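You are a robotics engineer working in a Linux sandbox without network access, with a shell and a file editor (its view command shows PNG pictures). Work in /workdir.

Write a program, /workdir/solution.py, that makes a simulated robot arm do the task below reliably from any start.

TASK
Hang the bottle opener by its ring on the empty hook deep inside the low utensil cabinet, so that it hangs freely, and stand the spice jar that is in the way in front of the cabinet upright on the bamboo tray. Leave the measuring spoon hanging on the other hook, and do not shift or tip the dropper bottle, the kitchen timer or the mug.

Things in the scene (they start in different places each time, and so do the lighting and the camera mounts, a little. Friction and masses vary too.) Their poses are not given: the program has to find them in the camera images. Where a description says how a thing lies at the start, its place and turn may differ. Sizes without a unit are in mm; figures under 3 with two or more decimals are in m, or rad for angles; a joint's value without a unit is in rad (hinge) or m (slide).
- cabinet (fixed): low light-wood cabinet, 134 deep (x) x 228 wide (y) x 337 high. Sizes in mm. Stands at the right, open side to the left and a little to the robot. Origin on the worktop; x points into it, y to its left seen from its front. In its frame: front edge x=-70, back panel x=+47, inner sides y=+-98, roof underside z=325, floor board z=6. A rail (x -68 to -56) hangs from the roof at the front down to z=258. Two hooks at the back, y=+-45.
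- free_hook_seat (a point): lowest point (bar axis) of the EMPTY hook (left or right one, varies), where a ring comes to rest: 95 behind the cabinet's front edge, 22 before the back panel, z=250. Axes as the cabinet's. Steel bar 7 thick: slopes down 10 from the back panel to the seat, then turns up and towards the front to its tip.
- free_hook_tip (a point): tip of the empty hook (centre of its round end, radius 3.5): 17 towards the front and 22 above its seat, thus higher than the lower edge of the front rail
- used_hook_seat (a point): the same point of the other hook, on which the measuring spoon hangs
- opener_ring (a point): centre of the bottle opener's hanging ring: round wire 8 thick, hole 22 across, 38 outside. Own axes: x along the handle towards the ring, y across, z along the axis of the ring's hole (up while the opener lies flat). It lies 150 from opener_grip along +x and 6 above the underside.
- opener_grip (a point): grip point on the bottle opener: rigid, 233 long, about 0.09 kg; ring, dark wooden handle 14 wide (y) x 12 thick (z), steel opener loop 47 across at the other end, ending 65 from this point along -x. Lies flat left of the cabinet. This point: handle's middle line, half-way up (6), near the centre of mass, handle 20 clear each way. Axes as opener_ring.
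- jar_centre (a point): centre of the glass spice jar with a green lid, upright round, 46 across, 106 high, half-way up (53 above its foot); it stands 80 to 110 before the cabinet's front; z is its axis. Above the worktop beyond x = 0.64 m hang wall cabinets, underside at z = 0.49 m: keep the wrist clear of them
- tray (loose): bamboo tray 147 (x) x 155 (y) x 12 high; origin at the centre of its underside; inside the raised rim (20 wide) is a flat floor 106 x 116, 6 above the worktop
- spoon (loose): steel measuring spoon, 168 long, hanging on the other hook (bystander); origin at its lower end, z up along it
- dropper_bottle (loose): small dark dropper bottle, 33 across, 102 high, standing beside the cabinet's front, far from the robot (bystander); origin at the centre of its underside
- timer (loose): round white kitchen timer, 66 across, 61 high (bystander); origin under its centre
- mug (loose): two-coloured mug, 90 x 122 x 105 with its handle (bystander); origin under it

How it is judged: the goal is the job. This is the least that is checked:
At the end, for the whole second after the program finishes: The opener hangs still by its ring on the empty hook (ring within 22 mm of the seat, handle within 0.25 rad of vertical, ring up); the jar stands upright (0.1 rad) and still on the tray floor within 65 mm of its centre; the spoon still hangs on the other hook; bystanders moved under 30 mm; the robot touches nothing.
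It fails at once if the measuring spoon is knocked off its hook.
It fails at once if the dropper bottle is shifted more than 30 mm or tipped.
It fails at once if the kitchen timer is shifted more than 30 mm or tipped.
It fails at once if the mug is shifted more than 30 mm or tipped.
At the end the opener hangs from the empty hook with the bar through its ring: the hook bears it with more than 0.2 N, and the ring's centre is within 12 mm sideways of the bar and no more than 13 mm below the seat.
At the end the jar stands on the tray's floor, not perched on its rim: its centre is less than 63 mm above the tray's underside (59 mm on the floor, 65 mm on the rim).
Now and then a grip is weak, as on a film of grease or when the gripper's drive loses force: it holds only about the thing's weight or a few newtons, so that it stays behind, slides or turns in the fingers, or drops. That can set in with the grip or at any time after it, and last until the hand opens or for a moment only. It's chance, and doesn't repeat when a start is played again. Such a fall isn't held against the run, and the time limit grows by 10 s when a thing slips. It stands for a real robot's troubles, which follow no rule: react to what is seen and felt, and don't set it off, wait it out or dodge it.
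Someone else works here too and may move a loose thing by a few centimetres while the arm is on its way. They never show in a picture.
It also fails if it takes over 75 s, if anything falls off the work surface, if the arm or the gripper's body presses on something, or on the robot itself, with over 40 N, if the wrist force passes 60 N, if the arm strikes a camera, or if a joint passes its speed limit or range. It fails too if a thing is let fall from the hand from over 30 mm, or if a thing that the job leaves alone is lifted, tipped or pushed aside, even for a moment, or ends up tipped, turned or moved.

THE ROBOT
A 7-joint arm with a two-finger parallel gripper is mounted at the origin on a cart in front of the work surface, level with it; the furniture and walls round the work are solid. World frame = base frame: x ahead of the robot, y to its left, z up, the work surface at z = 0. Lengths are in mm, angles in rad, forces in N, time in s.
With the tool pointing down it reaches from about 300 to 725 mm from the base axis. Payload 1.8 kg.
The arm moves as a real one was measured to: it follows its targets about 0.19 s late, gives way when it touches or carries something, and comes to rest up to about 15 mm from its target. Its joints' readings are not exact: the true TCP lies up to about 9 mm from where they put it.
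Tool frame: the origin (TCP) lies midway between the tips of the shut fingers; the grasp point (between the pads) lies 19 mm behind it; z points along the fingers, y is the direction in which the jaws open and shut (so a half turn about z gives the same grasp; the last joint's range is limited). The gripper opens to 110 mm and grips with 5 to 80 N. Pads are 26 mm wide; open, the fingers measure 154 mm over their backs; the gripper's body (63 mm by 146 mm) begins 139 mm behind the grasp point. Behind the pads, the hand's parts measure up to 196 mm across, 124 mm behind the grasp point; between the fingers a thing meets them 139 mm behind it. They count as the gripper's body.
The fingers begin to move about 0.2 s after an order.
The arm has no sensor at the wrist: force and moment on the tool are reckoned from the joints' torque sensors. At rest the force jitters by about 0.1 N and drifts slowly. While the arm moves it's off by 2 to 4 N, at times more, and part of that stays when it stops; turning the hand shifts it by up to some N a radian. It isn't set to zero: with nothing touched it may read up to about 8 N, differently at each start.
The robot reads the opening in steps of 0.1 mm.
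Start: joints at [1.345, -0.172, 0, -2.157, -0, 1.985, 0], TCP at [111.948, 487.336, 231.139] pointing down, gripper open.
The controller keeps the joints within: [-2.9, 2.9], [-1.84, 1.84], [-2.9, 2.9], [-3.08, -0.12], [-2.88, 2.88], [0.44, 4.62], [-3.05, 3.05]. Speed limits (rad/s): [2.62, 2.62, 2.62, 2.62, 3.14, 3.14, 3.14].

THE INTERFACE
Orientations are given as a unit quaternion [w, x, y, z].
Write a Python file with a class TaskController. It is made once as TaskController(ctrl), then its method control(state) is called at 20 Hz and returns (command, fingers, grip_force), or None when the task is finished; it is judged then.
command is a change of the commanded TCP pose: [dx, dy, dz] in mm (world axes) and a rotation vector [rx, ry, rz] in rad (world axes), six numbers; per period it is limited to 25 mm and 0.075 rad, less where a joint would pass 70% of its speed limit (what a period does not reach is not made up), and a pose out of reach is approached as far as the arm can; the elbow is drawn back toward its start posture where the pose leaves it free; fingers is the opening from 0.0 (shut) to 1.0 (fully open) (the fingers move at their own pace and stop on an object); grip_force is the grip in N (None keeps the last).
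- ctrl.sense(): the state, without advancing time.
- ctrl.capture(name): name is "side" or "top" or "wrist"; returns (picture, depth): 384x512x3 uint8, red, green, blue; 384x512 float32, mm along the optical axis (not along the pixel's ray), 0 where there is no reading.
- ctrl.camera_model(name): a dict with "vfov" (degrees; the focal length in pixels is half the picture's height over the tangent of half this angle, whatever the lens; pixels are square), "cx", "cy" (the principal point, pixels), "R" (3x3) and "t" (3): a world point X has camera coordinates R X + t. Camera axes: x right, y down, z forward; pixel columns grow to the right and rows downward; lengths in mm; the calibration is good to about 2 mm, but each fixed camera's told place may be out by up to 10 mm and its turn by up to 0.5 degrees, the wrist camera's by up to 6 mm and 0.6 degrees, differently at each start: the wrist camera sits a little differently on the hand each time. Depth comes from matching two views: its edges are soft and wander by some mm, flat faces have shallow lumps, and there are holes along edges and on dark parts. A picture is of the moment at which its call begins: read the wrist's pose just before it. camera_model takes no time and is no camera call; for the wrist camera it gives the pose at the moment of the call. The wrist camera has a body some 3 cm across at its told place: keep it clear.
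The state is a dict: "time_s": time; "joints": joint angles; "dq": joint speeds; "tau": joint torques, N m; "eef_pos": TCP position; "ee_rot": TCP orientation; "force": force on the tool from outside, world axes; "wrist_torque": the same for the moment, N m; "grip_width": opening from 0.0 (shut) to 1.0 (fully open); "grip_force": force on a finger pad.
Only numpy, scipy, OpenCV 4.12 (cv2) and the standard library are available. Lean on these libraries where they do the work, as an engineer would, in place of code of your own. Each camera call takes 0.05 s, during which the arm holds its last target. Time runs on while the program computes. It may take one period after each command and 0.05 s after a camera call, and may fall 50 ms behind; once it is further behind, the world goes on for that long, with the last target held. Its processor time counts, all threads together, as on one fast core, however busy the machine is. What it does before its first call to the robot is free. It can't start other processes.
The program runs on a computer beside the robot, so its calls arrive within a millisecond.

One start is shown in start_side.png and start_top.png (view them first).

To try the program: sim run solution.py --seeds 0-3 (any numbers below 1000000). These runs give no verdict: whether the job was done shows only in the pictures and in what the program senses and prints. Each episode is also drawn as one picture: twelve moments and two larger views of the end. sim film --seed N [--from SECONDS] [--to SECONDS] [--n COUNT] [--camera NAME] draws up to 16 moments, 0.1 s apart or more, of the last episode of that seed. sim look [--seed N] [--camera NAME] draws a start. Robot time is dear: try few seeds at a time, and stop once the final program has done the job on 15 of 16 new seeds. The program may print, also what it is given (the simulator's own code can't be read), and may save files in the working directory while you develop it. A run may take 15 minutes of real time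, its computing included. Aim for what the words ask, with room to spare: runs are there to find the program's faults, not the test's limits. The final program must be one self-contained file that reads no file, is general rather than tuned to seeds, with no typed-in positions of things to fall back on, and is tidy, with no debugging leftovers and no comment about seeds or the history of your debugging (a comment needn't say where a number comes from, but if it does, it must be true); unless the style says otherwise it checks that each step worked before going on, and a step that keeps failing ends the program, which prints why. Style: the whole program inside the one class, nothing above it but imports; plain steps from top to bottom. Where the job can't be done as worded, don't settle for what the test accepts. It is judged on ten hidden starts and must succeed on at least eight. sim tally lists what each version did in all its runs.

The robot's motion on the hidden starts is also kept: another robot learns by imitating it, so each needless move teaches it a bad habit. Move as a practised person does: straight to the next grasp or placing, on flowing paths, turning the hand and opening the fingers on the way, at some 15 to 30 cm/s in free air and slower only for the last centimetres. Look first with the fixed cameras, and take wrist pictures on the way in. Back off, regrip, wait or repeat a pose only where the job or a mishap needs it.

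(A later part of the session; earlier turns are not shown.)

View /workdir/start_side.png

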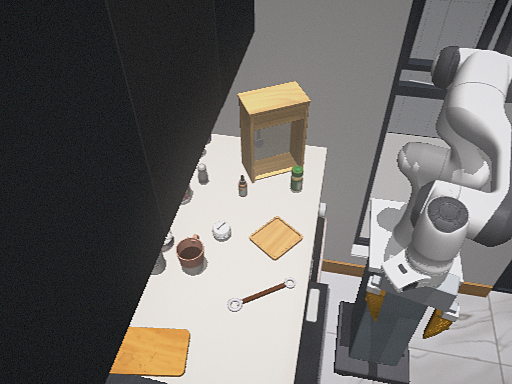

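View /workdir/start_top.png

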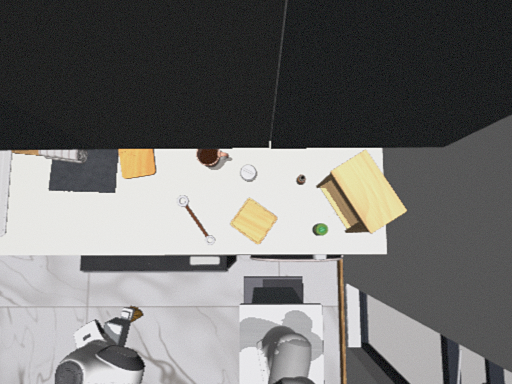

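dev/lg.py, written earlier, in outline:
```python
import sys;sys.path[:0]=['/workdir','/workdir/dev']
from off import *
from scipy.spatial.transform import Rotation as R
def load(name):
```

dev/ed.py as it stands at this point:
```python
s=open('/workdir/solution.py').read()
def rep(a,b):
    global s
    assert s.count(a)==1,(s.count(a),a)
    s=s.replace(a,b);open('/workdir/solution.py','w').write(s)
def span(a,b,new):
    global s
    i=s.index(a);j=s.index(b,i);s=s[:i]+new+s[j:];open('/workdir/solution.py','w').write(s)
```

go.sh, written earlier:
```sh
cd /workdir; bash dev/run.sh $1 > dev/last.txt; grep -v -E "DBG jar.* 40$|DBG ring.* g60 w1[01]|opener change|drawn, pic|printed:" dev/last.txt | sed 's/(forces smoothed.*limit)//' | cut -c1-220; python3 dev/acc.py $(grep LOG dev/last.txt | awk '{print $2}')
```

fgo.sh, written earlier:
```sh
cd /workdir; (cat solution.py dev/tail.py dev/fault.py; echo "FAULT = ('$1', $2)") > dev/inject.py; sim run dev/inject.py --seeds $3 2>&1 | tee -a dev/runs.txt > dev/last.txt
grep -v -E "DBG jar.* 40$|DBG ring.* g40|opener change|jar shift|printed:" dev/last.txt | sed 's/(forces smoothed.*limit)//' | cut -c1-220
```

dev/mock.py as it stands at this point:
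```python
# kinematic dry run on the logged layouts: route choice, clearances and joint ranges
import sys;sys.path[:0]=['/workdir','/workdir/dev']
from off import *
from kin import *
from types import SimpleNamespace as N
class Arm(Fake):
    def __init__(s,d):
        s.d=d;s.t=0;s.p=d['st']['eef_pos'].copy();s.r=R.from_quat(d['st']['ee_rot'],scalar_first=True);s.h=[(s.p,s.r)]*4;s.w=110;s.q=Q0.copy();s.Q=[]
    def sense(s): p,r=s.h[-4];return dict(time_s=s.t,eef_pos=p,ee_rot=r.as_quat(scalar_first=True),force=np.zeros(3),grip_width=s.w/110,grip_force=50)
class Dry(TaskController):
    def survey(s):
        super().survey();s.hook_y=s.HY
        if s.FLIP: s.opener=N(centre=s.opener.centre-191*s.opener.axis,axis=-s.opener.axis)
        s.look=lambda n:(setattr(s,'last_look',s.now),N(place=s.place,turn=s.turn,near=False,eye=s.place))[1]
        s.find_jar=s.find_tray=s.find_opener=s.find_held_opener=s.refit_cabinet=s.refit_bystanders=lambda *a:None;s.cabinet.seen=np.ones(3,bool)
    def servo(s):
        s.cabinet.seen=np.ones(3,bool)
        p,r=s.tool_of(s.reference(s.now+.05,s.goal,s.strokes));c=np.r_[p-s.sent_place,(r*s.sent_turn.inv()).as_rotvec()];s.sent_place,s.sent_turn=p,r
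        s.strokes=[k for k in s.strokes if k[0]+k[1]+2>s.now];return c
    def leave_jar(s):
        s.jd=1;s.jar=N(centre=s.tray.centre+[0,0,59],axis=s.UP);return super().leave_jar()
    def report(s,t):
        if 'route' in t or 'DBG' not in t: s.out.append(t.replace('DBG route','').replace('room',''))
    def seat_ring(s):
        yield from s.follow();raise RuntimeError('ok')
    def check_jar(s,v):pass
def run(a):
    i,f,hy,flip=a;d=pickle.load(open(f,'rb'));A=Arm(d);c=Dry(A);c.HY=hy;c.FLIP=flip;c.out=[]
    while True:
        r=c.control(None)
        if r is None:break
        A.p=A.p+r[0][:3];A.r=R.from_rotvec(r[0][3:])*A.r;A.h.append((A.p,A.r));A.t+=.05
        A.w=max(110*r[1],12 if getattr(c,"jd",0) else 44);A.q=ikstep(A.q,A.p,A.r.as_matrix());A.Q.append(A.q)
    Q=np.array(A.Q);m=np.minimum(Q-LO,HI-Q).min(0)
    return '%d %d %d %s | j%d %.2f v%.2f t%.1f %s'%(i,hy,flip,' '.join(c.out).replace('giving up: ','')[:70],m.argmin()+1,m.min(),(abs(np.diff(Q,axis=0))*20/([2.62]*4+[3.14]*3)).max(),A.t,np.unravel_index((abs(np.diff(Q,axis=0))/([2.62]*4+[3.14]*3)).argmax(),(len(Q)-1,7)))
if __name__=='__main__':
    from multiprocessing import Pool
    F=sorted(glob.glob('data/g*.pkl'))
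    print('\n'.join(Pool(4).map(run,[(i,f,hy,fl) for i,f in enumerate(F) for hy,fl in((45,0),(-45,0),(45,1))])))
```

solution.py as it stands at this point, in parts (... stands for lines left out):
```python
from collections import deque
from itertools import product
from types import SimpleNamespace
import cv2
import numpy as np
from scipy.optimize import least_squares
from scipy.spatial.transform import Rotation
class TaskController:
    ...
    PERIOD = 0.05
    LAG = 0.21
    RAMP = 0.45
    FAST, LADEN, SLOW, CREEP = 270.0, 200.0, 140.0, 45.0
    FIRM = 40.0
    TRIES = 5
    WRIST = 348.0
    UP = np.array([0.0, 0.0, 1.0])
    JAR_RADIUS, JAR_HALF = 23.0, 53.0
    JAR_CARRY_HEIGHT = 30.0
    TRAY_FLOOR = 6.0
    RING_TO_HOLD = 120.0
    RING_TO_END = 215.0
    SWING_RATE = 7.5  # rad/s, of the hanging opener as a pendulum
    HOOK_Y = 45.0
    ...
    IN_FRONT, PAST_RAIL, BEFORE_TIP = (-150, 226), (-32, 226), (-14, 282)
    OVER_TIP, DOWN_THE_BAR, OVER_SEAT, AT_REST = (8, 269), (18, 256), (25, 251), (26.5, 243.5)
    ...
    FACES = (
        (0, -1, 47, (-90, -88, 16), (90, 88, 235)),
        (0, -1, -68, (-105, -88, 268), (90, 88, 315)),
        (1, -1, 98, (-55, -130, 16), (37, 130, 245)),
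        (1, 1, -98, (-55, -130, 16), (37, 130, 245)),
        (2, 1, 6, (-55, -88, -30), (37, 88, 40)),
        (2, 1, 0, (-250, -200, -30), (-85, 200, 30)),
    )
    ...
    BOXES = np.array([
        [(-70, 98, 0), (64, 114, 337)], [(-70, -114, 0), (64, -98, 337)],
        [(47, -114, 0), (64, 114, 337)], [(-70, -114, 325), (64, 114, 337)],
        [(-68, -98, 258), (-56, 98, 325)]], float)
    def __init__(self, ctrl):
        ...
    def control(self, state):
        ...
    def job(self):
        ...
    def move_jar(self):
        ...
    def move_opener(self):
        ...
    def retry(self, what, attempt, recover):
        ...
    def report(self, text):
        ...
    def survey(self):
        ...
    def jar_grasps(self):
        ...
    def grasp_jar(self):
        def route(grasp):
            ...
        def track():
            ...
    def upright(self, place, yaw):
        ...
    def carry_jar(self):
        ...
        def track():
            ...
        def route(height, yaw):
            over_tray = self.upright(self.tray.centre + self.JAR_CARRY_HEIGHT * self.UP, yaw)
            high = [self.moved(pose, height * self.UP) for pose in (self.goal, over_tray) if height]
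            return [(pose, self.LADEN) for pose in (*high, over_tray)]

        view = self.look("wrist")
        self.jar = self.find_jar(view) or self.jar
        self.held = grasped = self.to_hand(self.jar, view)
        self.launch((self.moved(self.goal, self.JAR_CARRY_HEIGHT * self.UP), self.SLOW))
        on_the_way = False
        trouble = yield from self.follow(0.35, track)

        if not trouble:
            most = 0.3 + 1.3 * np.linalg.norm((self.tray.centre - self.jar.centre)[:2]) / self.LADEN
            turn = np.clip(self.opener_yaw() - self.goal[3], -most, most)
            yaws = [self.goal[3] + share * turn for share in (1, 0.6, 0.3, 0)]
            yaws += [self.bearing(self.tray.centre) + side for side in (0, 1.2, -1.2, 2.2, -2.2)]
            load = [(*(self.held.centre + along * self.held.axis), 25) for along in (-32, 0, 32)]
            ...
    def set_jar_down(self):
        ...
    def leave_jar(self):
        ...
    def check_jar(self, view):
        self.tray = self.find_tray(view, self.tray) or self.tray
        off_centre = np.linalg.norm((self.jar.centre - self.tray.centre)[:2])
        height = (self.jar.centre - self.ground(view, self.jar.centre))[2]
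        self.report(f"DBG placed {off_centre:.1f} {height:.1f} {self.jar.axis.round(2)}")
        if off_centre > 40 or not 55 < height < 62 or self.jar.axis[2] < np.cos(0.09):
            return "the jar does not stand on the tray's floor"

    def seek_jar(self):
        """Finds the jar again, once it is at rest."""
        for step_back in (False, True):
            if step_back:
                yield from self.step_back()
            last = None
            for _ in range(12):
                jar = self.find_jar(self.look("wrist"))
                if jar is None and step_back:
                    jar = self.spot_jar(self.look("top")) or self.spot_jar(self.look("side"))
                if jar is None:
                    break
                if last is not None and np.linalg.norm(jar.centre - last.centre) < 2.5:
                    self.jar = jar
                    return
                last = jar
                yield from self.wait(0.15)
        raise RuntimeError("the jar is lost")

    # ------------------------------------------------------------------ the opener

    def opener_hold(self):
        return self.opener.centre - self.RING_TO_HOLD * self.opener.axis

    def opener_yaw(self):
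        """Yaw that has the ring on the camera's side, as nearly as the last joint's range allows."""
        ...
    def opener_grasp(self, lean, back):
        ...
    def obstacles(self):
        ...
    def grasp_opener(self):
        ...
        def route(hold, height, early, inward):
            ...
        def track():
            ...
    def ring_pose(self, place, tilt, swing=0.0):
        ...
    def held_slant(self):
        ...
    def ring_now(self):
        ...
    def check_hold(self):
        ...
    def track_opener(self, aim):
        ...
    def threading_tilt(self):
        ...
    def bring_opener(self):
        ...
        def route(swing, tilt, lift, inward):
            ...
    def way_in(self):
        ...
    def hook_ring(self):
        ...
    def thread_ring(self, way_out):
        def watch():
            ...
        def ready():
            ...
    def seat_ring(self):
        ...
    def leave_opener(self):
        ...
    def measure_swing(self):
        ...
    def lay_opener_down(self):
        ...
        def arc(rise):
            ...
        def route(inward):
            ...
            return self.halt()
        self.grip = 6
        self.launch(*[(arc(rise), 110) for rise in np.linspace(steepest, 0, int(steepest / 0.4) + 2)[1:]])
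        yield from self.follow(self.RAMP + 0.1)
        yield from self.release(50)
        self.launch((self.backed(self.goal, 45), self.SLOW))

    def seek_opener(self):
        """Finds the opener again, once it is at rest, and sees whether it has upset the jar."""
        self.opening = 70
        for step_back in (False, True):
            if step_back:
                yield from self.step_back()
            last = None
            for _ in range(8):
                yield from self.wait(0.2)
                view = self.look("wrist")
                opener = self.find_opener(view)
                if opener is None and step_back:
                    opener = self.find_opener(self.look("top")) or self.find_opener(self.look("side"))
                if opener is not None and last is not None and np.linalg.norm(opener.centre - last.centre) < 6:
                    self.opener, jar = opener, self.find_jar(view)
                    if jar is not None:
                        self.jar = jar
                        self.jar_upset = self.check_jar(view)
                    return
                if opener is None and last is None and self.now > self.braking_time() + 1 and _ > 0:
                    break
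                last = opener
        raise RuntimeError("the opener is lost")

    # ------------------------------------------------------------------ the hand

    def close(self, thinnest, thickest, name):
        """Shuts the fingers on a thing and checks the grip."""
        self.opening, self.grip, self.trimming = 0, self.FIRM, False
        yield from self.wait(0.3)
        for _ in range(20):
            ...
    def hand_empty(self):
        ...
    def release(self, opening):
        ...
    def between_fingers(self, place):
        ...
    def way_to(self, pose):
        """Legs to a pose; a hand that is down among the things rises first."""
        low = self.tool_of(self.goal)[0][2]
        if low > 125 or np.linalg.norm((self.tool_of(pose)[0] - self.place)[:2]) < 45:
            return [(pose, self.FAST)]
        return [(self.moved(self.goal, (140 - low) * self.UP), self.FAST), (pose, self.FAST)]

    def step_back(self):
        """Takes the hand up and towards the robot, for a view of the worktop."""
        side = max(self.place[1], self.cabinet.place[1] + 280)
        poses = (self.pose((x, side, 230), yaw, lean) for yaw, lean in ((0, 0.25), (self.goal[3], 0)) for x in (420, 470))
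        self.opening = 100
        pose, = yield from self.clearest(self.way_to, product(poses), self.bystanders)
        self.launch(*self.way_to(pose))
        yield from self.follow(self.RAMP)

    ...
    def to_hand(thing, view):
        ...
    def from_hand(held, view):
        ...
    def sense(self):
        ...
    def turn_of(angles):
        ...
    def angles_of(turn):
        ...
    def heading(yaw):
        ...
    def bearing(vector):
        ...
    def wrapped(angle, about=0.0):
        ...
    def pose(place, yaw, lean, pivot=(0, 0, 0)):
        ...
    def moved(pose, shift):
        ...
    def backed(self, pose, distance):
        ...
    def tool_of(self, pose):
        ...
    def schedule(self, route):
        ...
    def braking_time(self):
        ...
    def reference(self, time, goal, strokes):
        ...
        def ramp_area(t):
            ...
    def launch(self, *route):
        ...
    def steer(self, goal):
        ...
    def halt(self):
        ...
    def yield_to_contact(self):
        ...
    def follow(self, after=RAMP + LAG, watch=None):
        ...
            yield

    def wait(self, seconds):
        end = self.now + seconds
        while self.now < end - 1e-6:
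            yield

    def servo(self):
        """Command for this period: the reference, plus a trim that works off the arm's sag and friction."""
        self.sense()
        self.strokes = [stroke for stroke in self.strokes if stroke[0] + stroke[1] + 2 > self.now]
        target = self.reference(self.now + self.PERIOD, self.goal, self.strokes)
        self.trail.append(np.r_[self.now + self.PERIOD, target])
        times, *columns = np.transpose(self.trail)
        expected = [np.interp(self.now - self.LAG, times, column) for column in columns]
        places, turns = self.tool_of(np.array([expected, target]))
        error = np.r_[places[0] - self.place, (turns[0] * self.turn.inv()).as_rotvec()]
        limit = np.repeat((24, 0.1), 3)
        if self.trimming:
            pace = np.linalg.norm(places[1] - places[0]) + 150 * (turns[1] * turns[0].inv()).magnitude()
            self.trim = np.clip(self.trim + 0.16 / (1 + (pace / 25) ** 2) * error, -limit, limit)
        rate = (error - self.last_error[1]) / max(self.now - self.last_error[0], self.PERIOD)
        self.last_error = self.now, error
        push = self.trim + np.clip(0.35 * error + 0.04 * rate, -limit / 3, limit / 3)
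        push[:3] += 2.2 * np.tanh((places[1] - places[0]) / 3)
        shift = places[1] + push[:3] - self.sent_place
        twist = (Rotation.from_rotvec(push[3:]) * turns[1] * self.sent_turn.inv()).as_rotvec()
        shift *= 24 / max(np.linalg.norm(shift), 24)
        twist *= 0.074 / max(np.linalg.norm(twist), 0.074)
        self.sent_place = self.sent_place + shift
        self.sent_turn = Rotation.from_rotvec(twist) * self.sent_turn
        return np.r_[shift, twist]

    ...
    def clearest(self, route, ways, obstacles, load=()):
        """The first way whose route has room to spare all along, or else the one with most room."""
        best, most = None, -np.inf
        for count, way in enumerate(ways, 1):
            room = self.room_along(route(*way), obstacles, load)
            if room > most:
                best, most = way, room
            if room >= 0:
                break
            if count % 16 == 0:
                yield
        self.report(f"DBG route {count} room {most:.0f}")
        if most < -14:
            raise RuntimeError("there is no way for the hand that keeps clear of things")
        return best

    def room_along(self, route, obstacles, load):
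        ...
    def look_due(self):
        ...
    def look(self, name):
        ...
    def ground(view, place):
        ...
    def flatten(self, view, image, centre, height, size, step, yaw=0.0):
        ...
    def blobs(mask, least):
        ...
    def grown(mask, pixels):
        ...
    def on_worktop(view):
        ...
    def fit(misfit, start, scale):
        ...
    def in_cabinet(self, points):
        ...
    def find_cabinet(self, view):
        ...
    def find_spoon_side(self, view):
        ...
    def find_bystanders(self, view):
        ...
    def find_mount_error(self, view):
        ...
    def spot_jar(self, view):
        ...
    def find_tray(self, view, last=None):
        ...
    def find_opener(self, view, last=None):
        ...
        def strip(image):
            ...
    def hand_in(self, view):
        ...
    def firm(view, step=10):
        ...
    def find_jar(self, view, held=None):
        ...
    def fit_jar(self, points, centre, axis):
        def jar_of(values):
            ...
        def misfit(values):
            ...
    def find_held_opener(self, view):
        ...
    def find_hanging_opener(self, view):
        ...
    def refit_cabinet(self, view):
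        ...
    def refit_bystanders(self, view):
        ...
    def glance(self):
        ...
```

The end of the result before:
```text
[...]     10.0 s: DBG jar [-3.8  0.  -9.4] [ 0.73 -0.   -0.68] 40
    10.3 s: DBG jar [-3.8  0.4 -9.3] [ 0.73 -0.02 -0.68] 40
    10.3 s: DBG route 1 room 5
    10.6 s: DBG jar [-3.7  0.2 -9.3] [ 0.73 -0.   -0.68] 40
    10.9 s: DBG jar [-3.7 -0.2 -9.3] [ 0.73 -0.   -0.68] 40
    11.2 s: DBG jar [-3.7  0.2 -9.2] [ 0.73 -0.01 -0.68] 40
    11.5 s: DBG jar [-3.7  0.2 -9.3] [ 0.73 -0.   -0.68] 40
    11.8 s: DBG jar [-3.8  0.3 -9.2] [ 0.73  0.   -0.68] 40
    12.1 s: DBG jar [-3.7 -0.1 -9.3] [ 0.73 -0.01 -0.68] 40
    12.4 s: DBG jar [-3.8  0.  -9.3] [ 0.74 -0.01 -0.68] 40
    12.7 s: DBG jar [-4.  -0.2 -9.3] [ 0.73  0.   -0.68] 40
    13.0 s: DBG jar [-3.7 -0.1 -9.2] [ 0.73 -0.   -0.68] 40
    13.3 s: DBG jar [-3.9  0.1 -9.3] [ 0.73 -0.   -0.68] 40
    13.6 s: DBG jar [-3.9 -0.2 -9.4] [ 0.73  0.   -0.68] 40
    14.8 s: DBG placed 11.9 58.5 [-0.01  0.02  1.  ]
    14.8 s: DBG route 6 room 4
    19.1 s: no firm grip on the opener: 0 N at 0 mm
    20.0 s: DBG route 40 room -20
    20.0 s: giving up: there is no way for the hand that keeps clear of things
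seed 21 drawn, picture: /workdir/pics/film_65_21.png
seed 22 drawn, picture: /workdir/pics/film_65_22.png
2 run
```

```bash
cd /workdir && grep "opener change" dev/last.txt; python3 dev/lg.py p 22087800 14.5 20.1 12; python3 dev/lg.py s 22087800 14.5 20 3 | cut -c1-130; cat > dev/p20.py <<'E'
import sys;sys.path.insert(0,'dev')
from lg import *
S,P=load(sys.argv[1])
for st,r,ref,trim,k in [s for s in S if float(sys.argv[2])<s[0]['time_s']<float(sys.argv[3])][::4]:print('%.2f'%st['time_s'],st['joints'].round(2),ref[:6].round(2),k['opener'].centre.round(),k['opener'].axis.round(2))
E
python3 dev/p20.py 22087800 13 20
```

View /workdir/pics/film_65_22.png

View /workdir/dev/a.png

```text
    16.5 s: DBG opener change [ -7.66 -16.55  -6.03   0.  ] [507, 953]
    16.8 s: DBG opener change [3.24 0.68 3.3  0.  ] [416, 699]
    17.1 s: DBG opener change [2.49 2.15 3.37 0.01] [186, 454]
    17.4 s: DBG opener change [ 1.4   2.87  2.87 -0.  ] [196, 449]
    17.7 s: DBG opener change [0.67 1.75 1.16 0.  ] [302, 627]
    18.0 s: DBG opener change [-2.09  1.54  0.08 -0.02] [311, 656]
    15.8 s: DBG opener change [5.96 5.44 8.22 0.01] [597, 160]
    16.1 s: DBG opener change [-0.25  1.47 -0.1  -0.01] [485, 180]
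    16.4 s: DBG opener change [ 1.97 -4.48 -0.68  0.02] [656, 275]
    16.6 s: DBG opener change [ 2.6  -0.64  0.24 -0.01] [1036, 454]
    16.9 s: DBG opener change [-0.08 -0.77 -0.18  0.  ] [1052, 473]
    17.2 s: DBG opener change [-0.68  2.06 -0.37  0.  ] [780, 411]
14.50 [532.7 173.4  61.6] e [ 1.1 -2.   1.1] tr [11. 10.  6.] F [-2.  -2.4 -6.4] q7 -2.68 w 75.9 g 0 [-371.3   85.4   57.4]
14.65 [533.  173.2  62.1] e [ 1.7 -1.9  0.8] tr [10. 11.  6.] F [-1.7 -1.9 -6.9] q7 -2.68 w 76.0 g 0 [-371.1   85.6   57.9]
14.85 [530.9 169.2  74.4] e [ 8.4 -0.3 -5.3] tr [10. 11.  6.] F [ 0.2 -0.8 -7.4] q7 -2.66 w 76.0 g 0 [-368.2   82.3   70.1]
15.00 [519.5 156.6  96.7] e [ 11.3  -3.7 -13. ] tr [ 9. 11.  8.] F [ 0.8 -1.6 -6.8] q7 -2.52 w 66.9 g 0 [-360.8   67.4   92.9]
15.15 [510.2 154.  131. ] e [12.7 -2.7 -1.1] tr [ 7. 12.  8.] F [ 0.3 -2.9 -4.8] q7 -2.33 w 50.7 g 0 [-362.1   58.3  127.4]
15.30 [499.7 167.6 148.4] e [ 5.7  1.1 10.5] tr [ 6. 12.  8.] F [-1.6 -1.4 -5.6] q7 -2.07 w 50.0 g 0 [-378.7   54.2  145.4]
15.45 [494.4 182.1 148.6] e [ 1.7 -1.7 11.8] tr [ 6. 12.  7.] F [-0.5 -1.8 -4.7] q7 -1.76 w 50.0 g 0 [-394.1   55.1  146.1]
15.60 [495.2 187.1 146.1] e [  4.7 -14.   10.5] tr [ 6. 12.  6.] F [-2.2 -2.3 -5.6] q7 -1.45 w 50.0 g 0 [-398.5   57.9  144. ]
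15.80 [497.9 199.6 149. ] e [ 11.9 -23.5  14.8] tr [ 5. 14.  5.] F [ 0.  -2.5 -4.3] q7 -1.03 w 50.0 g 0 [-407.8   65.1  145.9]
15.95 [489.5 214.  144. ] e [  8.1 -25.3  10.5] tr [ 4. 16.  4.] F [-2.  -3.6 -6.7] q7 -0.74 w 50.0 g 0 [-424.7   62.9  141.7]
16.15 [478.9 236.7 147.7] e [  3.8 -25.4  12.1] tr [ 4. 17.  4.] F [-0.9 -2.6 -5.9] q7 -0.38 w 50.0 g 0 [-449.5   62.5  147.5]
16.35 [468.5 255.6 159.4] e [ -0.6 -31.4  17.7] tr [ 4. 19.  3.] F [ 0.1 -1.8 -5.2] q7 -0.11 w 50.0 g 0 [-471.    61.2  160.6]
16.50 [463.7 271.9 162.9] e [  1.9 -32.8  18.3] tr [ 4. 22.  1.] F [-2.3 -1.3 -4.6] q7 0.04 w 50.0 g 0 [-488.    63.7  165.1]
16.70 [459.6 287.5 155.1] e [  5.2 -34.9  11.7] tr [ 3. 24. -1.] F [-1.5 -2.1 -3.5] q7 0.18 w 50.0 g 0 [-504.3   67.   157.7]
16.85 [467.1 292.9 140.1] e [  9.3 -32.2  10.2] tr [ 2. 24. -3.] F [-3.4  0.1 -2.8] q7 0.23 w 50.0 g 0 [-506.6   76.2  142.9]
17.05 [478.9 289.9 107. ] e [  9.2 -33.6   6.5] tr [ 1. 24. -4.] F [-1.9 -2.2 -4.8] q7 0.26 w 50.0 g 0 [-499.9   86.1  109.8]
17.25 [488.8 288.5  74.2] e [  6.9 -34.6   3.7] tr [ 0. 24. -4.] F [-2.2 -1.7 -3.9] q7 0.29 w 50.0 g 0 [-495.4   94.6   77.1]
17.40 [495.5 289.9  53. ] e [  5.3 -32.8   5. ] tr [-1. 24. -5.] F [-2.1 -1.8 -4.7] q7 0.31 w 50.0 g 0 [-494.5  101.3   55.8]
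17.55 [499.8 290.2  34.3] e [  3.3 -32.4   4.3] tr [-2. 24. -6.] F [-2.2 -2.8 -3.6] q7 0.32 w 50.0 g 0 [-493.5  105.3   37.2]
17.70 [499.3 292.7  22.3] e [  0.5 -30.7   1.2] tr [-3. 24. -7.] F [-0.9 -1.4 -4.4] q7 0.33 w 50.0 g 0 [-496.2  105.8   25.3]
17.85 [498.4 294.2  17.3] e [ -0.3 -30.1   1.1] tr [-3. 24. -8.] F [-1.6 -0.8 -3.8] q7 0.33 w 50.0 g 0 [-498.1  105.4   20.3]
18.00 [499.  293.4  14.6] e [  0.3 -31.    3.9] tr [-3. 24. -9.] F [-2.   0.3 -2.9] q7 0.33 w 50.0 g 0 [-497.2  105.6   17.6]
18.15 [499.3 292.9  13.1] e [  0.6 -31.5   5.2] tr [ -3.  24. -11.] F [-2.8  0.5 -0.5] q7 0.33 w 50.0 g 2 [-496.7  105.7   16.1]
18.30 [499.4 293.1  12.6] e [  0.7 -31.3   5. ] tr [ -3.  24. -11.] F [-2.4  0.4  1.4] q7 0.33 w 50.0 g 2 [-496.9  105.9   15.6]
18.45 [499.9 292.9  12.1] e [  1.2 -31.5   4.5] tr [ -3.  24. -11.] F [-1.4  0.  -3.7] q7 0.33 w 40.9 g 0 [-496.6  106.2   15.1]
18.60 [501.4 289.6   9.7] e [  2.7 -34.8   2.1] tr [ -3.  24. -11.] F [ 0.1 -1.3 -5.1] q7 0.33 w 3.1 g 0 [-493.   106.4   12.7]
18.75 [501.7 288.4   8.8] e [  3.  -36.    1.2] tr [ -3.  24. -11.] F [-0.5 -0.4 -4.7] q7 0.33 w 0.4 g 0 [-491.9  106.2   11.7]
18.90 [501.6 288.8   8.3] e [  2.9 -35.6   0.7] tr [ -3.  24. -11.] F [-0.9 -0.8 -5. ] q7 0.33 w 0.4 g 0 [-492.3  106.2   11.3]
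19.05 [501.2 289.2   7.8] e [  2.5 -35.2   0.2] tr [ -3.  24. -11.] F [-1.1 -0.6 -5. ] q7 0.32 w 26.3 g 0 [-492.9  106.    10.8]
19.20 [500.7 290.8   7.5] e [  2.  -33.6  -0.1] tr [ -4.  24. -11.] F [-1.5  0.1 -4.6] q7 0.32 w 46.1 g 0 [-494.5  106.2   10.5]
19.40 [500.5 292.1   7.2] e [  1.8 -32.3  -0.4] tr [ -5.  24. -11.] F [-2.6  0.9 -3.6] q7 0.32 w 56.0 g 1 [-495.7  106.4   10.2]
19.55 [500.2 294.2   7.6] e [  1.5 -30.2  -0. ] tr [ -5.  24. -11.] F [-1.4  0.1 -3.7] q7 0.32 w 69.4 g 1 [-497.8  107.    10.6]
19.75 [500.1 294.6   7.4] e [  1.4 -29.8  -0.2] tr [ -6.  24. -11.] F [-1.9  0.2 -3.1] q7 0.31 w 70.0 g 1 [-498.2  107.    10.4]
19.95 [500.2 294.7   7.5] e [  1.5 -29.7  -0.1] tr [ -7.  24. -11.] F [-2.1 -0.3 -3.3] q7 0.31 w 70.0 g 1 [-498.2  107.1   10.5]
13.05 [ 0.36 -0.05 -0.11 -2.61  1.33  2.84 -1.79] [506.92 139.23  38.18   0.77   0.     0.61] [609. 325.   6.] [1.   0.03 0.  ]
13.30 [ 0.39 -0.05 -0.11 -2.61  1.77  2.87 -2.12] [518.49 160.37  36.03   0.64   0.     0.76] [609. 325.   6.] [1.   0.03 0.  ]
13.50 [ 0.39 -0.05 -0.1  -2.61  2.08  2.87 -2.37] [523.01 167.77  34.21   0.58   0.     0.82] [609. 325.   6.] [1.   0.03 0.  ]
13.75 [ 0.39 -0.03 -0.1  -2.61  2.29  2.85 -2.55] [523.5  168.5   21.94   0.57   0.     0.83] [609. 325.   6.] [1.   0.03 0.  ]
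13.95 [ 0.38  0.01 -0.1  -2.6   2.38  2.81 -2.64] [523.5  168.5   11.69   0.57   0.     0.83] [609. 325.   6.] [1.   0.03 0.  ]
14.15 [ 0.37  0.03 -0.1  -2.59  2.43  2.79 -2.68] [523.5  168.5   10.06   0.57   0.     0.83] [609. 325.   6.] [1.   0.03 0.  ]
14.35 [ 0.37  0.03 -0.1  -2.59  2.43  2.79 -2.68] [523.5  168.5   10.06   0.57   0.     0.83] [609. 325.   6.] [1.   0.03 0.  ]
14.55 [ 0.37  0.03 -0.1  -2.59  2.44  2.79 -2.68] [523.5  168.5   10.06   0.57   0.     0.83] [609. 325.   6.] [1.   0.03 0.  ]
14.80 [ 0.36  0.   -0.09 -2.6   2.43  2.8  -2.67] [517.9  164.88  21.82   0.57   0.     0.83] [609. 325.   6.] [1.   0.03 0.  ]
15.00 [ 0.37 -0.11 -0.09 -2.65  2.28  2.87 -2.52] [500.05 153.38  59.34   0.57   0.     0.83] [609. 325.   6.] [1.   0.03 0.  ]
15.20 [ 0.41 -0.26 -0.06 -2.69  2.11  3.   -2.26] [486.2  151.12  87.25   0.56   0.     0.8 ] [609. 325.   6.] [1.   0.03 0.  ]
15.40 [ 0.55 -0.29 -0.07 -2.71  1.81  3.12 -1.86] [480.26 169.45  95.79   0.5    0.     0.68] [609. 325.   6.] [1.   0.03 0.  ]
15.60 [ 0.57 -0.29 -0.06 -2.75  1.43  3.13 -1.45] [474.73 192.75 102.64   0.43   0.     0.54] [609. 325.   6.] [1.   0.03 0.  ]
15.85 [ 0.35 -0.29  0.16 -2.77  0.97  3.07 -0.93] [467.81 221.88 111.21   0.34   0.     0.37] [615. 332.  14.] [1.   0.04 0.  ]
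16.10 [ 0.1  -0.3   0.39 -2.7   0.61  2.84 -0.45] [461.65 251.7  120.84   0.25   0.     0.19] [615. 332.  14.] [1.   0.03 0.  ]
16.35 [-0.03 -0.26  0.49 -2.52  0.38  2.55 -0.11] [459.11 284.97 135.47   0.16   0.     0.02] [617. 330.  13.] [1.   0.05 0.  ]
16.55 [-0.04 -0.17  0.52 -2.37  0.29  2.39  0.08] [454.28 309.68 143.26   0.09   0.    -0.12] [617. 330.  13.] [1.   0.05 0.  ]
16.80 [-0.03 -0.01  0.51 -2.23  0.2   2.28  0.21] [455.5  324.97 135.64   0.04   0.    -0.22] [619. 328.  14.] [1.   0.04 0.  ]
17.05 [ 0.01  0.15  0.47 -2.13  0.11  2.26  0.26] [469.72 323.52 100.53   0.05   0.    -0.23] [619. 328.  14.] [1.   0.04 0.  ]
17.30 [ 0.06  0.29  0.41 -2.05  0.05  2.26  0.3 ] [484.83 322.95  62.97   0.04   0.    -0.23] [619. 330.  13.] [1.   0.05 0.  ]
17.50 [ 0.1   0.37  0.37 -2.    0.01  2.26  0.32] [494.75 322.49  34.97   0.04   0.    -0.23] [619. 330.  13.] [1.   0.05 0.  ]
17.70 [ 0.14  0.42  0.34 -1.97  0.    2.26  0.33] [498.81 323.4   21.17   0.05   0.    -0.23] [619. 330.  13.] [1.   0.05 0.  ]
17.90 [ 0.17  0.43  0.32 -1.96  0.    2.27  0.33] [498.7  324.38  14.23   0.05   0.    -0.23] [619. 330.  13.] [1.   0.05 0.  ]
18.10 [ 0.19  0.44  0.3  -1.96  0.    2.27  0.33] [498.7  324.39   8.5    0.05   0.    -0.23] [619. 330.  13.] [1.   0.05 0.  ]
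18.30 [ 0.21  0.44  0.28 -1.96  0.    2.27  0.33] [498.7  324.39   7.6    0.05   0.    -0.23] [619. 330.  13.] [1.   0.05 0.  ]
18.50 [ 0.22  0.44  0.27 -1.96  0.01  2.27  0.33] [498.7  324.39   7.6    0.05   0.    -0.23] [619. 330.  13.] [1.   0.05 0.  ]
18.70 [ 0.23  0.44  0.25 -1.96  0.01  2.28  0.33] [498.7  324.39   7.6    0.05   0.    -0.23] [619. 330.  13.] [1.   0.05 0.  ]
18.90 [ 0.25  0.44  0.24 -1.96  0.02  2.28  0.33] [498.7  324.39   7.6    0.05   0.    -0.23] [619. 330.  13.] [1.   0.05 0.  ]
19.10 [ 0.26  0.44  0.22 -1.96  0.03  2.28  0.32] [498.7  324.39   7.6    0.05   0.    -0.23] [619. 330.  13.] [1.   0.05 0.  ]
19.30 [ 0.27  0.44  0.21 -1.96  0.04  2.28  0.32] [498.7  324.39   7.6    0.05   0.    -0.23] [619. 330.  13.] [1.   0.05 0.  ]
19.55 [ 0.28  0.44  0.2  -1.96  0.05  2.28  0.32] [498.7  324.39   7.6    0.05   0.    -0.23] [619. 330.  13.] [1.   0.05 0.  ]
19.80 [ 0.3   0.44  0.19 -1.96  0.05  2.28  0.31] [498.7  324.39   7.6    0.05   0.    -0.23] [619. 330.  13.] [1.   0.05 0.  ]
```

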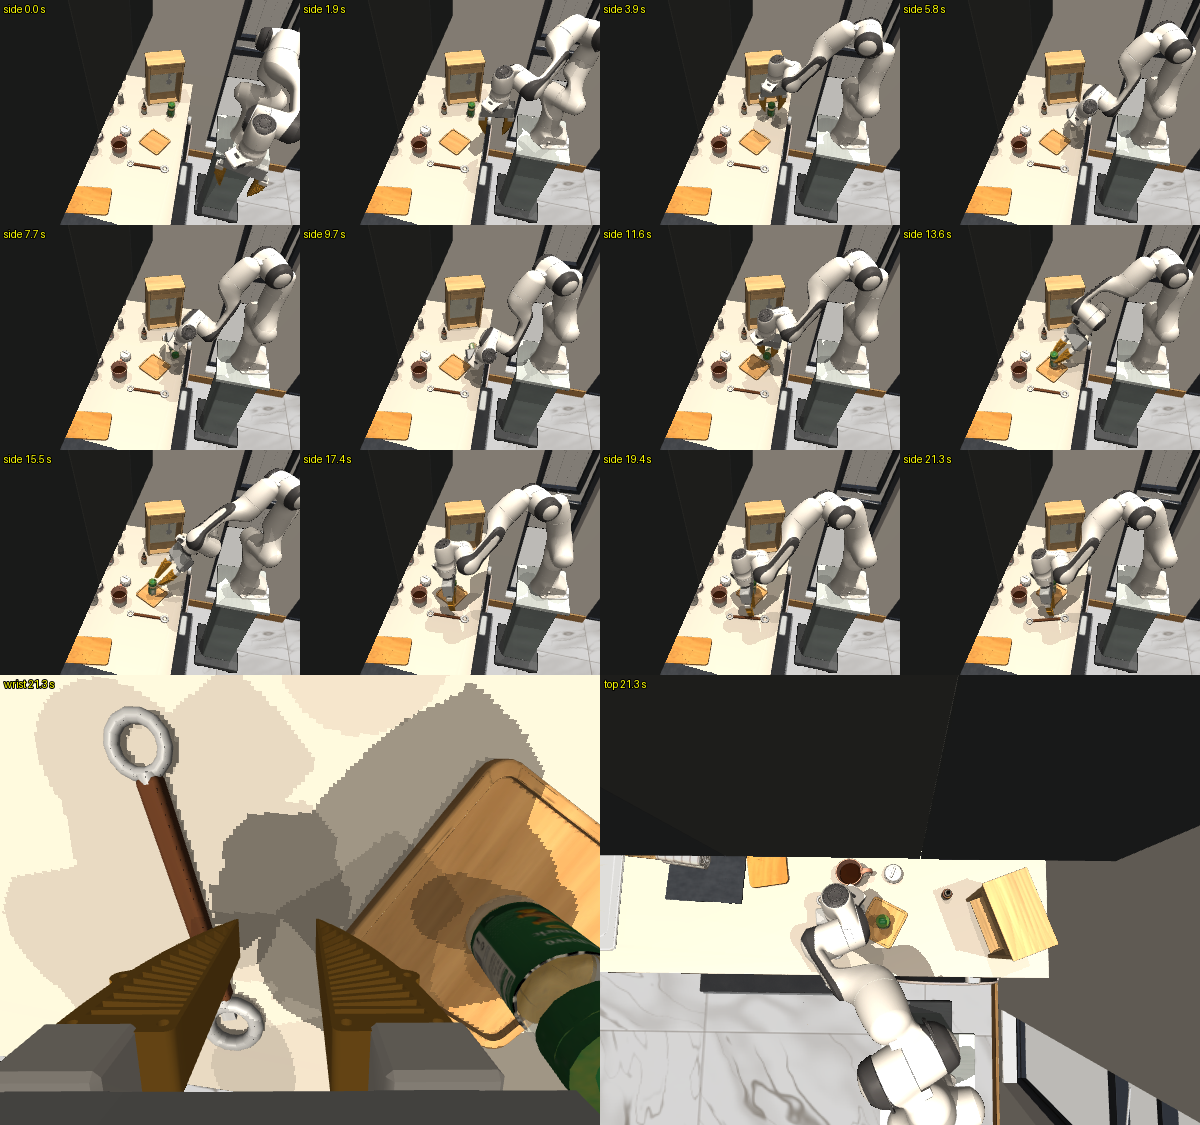

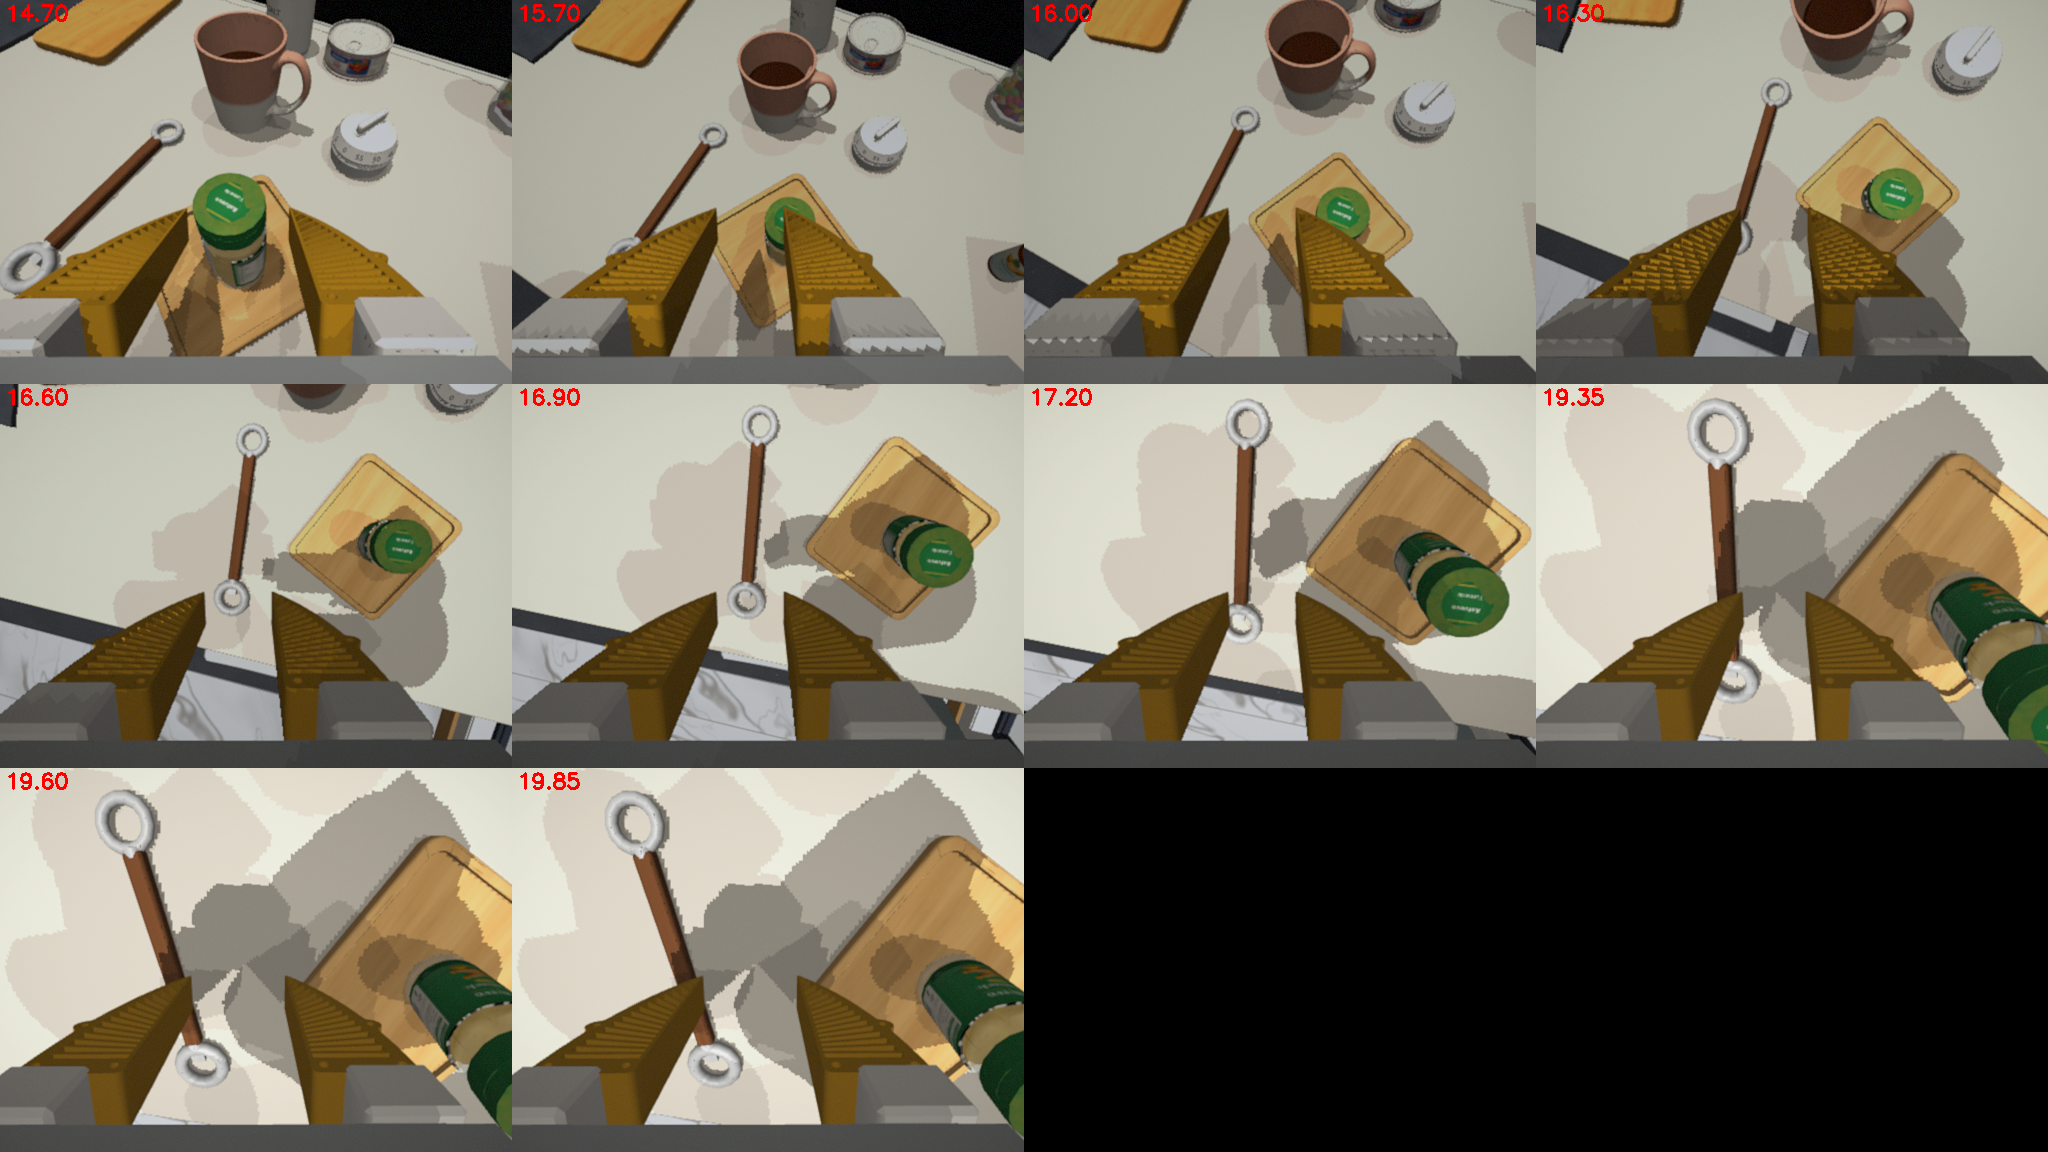

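```bash
cd /workdir && cat > dev/patch10.py <<'E'
import sys;sys.path.insert(0,'dev')
from ed import *
span("    def servo(self):","        shift = places[1] + push",'''    def servo(self):
        """Command for this period: the reference, plus a trim that works off the arm's sag and friction,
        and, faster, any large error left by commands that the controller has cut short."""
        self.sense()
        self.strokes = [stroke for stroke in self.strokes if stroke[0] + stroke[1] + 2 > self.now]
        target = self.reference(self.now + self.PERIOD, self.goal, self.strokes)
        self.trail.append(np.r_[self.now + self.PERIOD, target])
        times, *columns = np.transpose(self.trail)
        expected = [np.interp(self.now - self.LAG, times, column) for column in columns]
        places, turns = self.tool_of(np.array([expected, target]))
        error = np.r_[places[0] - self.place, (turns[0] * self.turn.inv()).as_rotvec()]
        usual = np.repeat((16, 0.08), 3)
        small = np.clip(error, -usual, usual)
        if self.trimming and np.linalg.norm(self.force) < 22:
            pace = np.linalg.norm(places[1] - places[0]) + 150 * (turns[1] * turns[0].inv()).magnitude()
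            self.trim = self.trim + 0.16 / (1 + (pace / 25) ** 2) * small + 0.14 * (error - small)
        rate = (small - self.last_error[1]) / max(self.now - self.last_error[0], self.PERIOD)
        self.last_error = self.now, small
        push = self.trim + 0.35 * small + 0.04 * rate
        push[:3] += 2.2 * np.tanh((places[1] - places[0]) / 3)
''')
rep('''        if most < -14:
''','''        if most < -14 and most < self.room_along([(self.goal, self.SLOW)], obstacles, load) - 2:
''')
rep('''            load = [(*(self.held.centre + along''','''            # A hand that leans far outwards would straighten the wrist.
            lean = self.upright(self.tray.centre, 0)[5]
            yaws = [yaw for yaw in yaws if lean * np.cos(yaw - self.bearing(self.tray.centre)) < 0.35]
            load = [(*(self.held.centre + along''')
span("    def seek_jar(self):","    # ------------------------------------------------------------------ the opener",'''    def seek_jar(self):
        self.jar = yield from self.seek("jar", self.find_jar, self.spot_jar)

''')
span("    def seek_opener(self):","    # ------------------------------------------------------------------ the hand",'''    def seek_opener(self):
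        """Finds the opener again, and sees whether its fall has upset the jar."""
        self.opening = 70
        self.opener = yield from self.seek("opener", self.find_opener, self.find_opener)
        view = self.look("wrist")
        jar = self.find_jar(view)
        if jar is not None:
            self.jar = jar
            self.jar_upset = self.check_jar(view)
        elif (self.spot_jar(self.look("top")) or self.jar).centre[2] < 40:
            self.jar_upset = "the jar has fallen over"

''')
rep('''    def step_back(self):''','''    def seek(self, name, find_near, find_far):
        """Finds a thing again once it is at rest: from where the hand is, or else from further back."""
        for stepped_back in (False, True):
            if stepped_back:
                yield from self.step_back()
            last, misses = None, 0
            for _ in range(15):
                yield from self.wait(0.15)
                thing = find_near(self.look("wrist"))
                if thing is None and stepped_back:
                    thing = find_far(self.look("top")) or find_far(self.look("side"))
                if thing and last and np.linalg.norm(thing.centre - last.centre) < 4:
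                    return thing
                last, misses = thing, misses + (thing is None)
                if misses > 2:
                    break
        raise RuntimeError(f"the {name} is lost")

    def step_back(self):''')
E
python3 dev/patch10.py; sed -i 's/s.find_jar=s.find_tray/s.find_jar=s.find_tray/' dev/mock.py; OMP_NUM_THREADS=1 python3 dev/mock.py > dev/mock.txt; grep -E " -[0-9]+ ok|v0.[789]|v1|no way|j. 0.0" dev/mock.txt; grep -c " ok " dev/mock.txt; rm -f logs/198* logs/20*; bash dev/fgo.sh cab -16 23; bash dev/fgo.sh opener 2.0 19
```

```text
6 45 0  1  6  1  20  1  9  108  -4 ok | j7 0.56 v0.47 t19.2 (np.int64(199), np.int64(6))
6 45 1  1  6  1  37  1  18  108  -4 ok | j7 0.56 v0.36 t18.5 (np.int64(260), np.int64(6))
8 -45 0  1  27  1  52  1  12  108  -1 ok | j4 0.09 v0.40 t20.6 (np.int64(309), np.int64(6))
21 45 0  4  2  1  30  1  22  108  -7 ok | j7 0.56 v0.46 t20.4 (np.int64(302), np.int64(6))
21 45 1  4  2  1  17  1  10  108  -7 ok | j7 0.58 v0.52 t19.8 (np.int64(128), np.int64(6))
96
seed 23: ran (19.0 s)
  peaks : {'wrist_N': 6.04, 'joint_speed': 0.52}; upsets: ['opener was moved 27 mm at 1.8 s']
    LOG 22117128
    0.1 s: DBG route 1 room 45
    5.0 s: DBG route 1 room 32
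    9.2 s: DBG placed 4.4 59.1 [-0.02  0.01  1.  ]
    9.2 s: DBG route 1 room 24
    12.1 s: DBG route 1 room 7
    FAULT at 15.8
    16.0 s: DBG ring [115.3   0.2 -31.8] 0.24 g0 w16.2 tip [ 516.5 -211.2  279.8] at [-16.8   1.1 279.5]
    16.3 s: DBG ring [115.3   0.2 -31.8] 0.24 g0 w10.5 tip [ 516.4 -211.2  279.8] at [-10.9  -0.7 280.6]
    16.9 s: the opener has dropped
    17.7 s: DBG route 40 room -42
    17.7 s: giving up: there is no way for the hand that keeps clear of things
seed 23 drawn, picture: /workdir/pics/film_66_23.png
1 run
seed 19: ran (32.55 s)
  peaks : {'wrist_N': 3.95, 'joint_speed': 0.51}
    LOG 22128986
    0.1 s: DBG route 1 room 53
    4.5 s: DBG route 1 room 77
    7.3 s: DBG placed 6.0 58.6 [-0.03  0.    1.  ]
    7.3 s: DBG route 1 room 14
    11.4 s: DBG route 46 room 2
    FAULT at 13.2
    13.7 s: DBG ring [112.8  -0.4 -31.4] 0.24 g0 w19.3 tip [ 549.4 -111.2  285.1] at [-137.1    2.9  225.7]
    14.4 s: the opener has dropped
    14.8 s: DBG placed 11.8 58.7 [-0.03 -0.    1.  ]
    14.9 s: DBG route 25 room 6
    17.8 s: DBG route 59 room 0
    24.1 s: DBG seat True [-1.7  0.8  8.2] [137.7   1.  -14.8] [1801, 0, 955, 1347, 56, 0]
    26.6 s: DBG swing [0.012 0.015] [[-0.009, 0.004, 0.014, 0.006, -0.003], [0.003, 0.007, -0.005, -0.021, -0.019]]
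    26.6 s: the opener swings
    31.2 s: DBG swing [0.001 0.012] [[0.003, 0.003, 0.004, 0.001, 0.003], [-0.015, -0.013, -0.002, 0.007, 0.007]]
    31.2 s: the jar stands on the tray and the opener hangs on its hook
seed 19 drawn, picture: /workdir/pics/film_67_19.png
1 run
```

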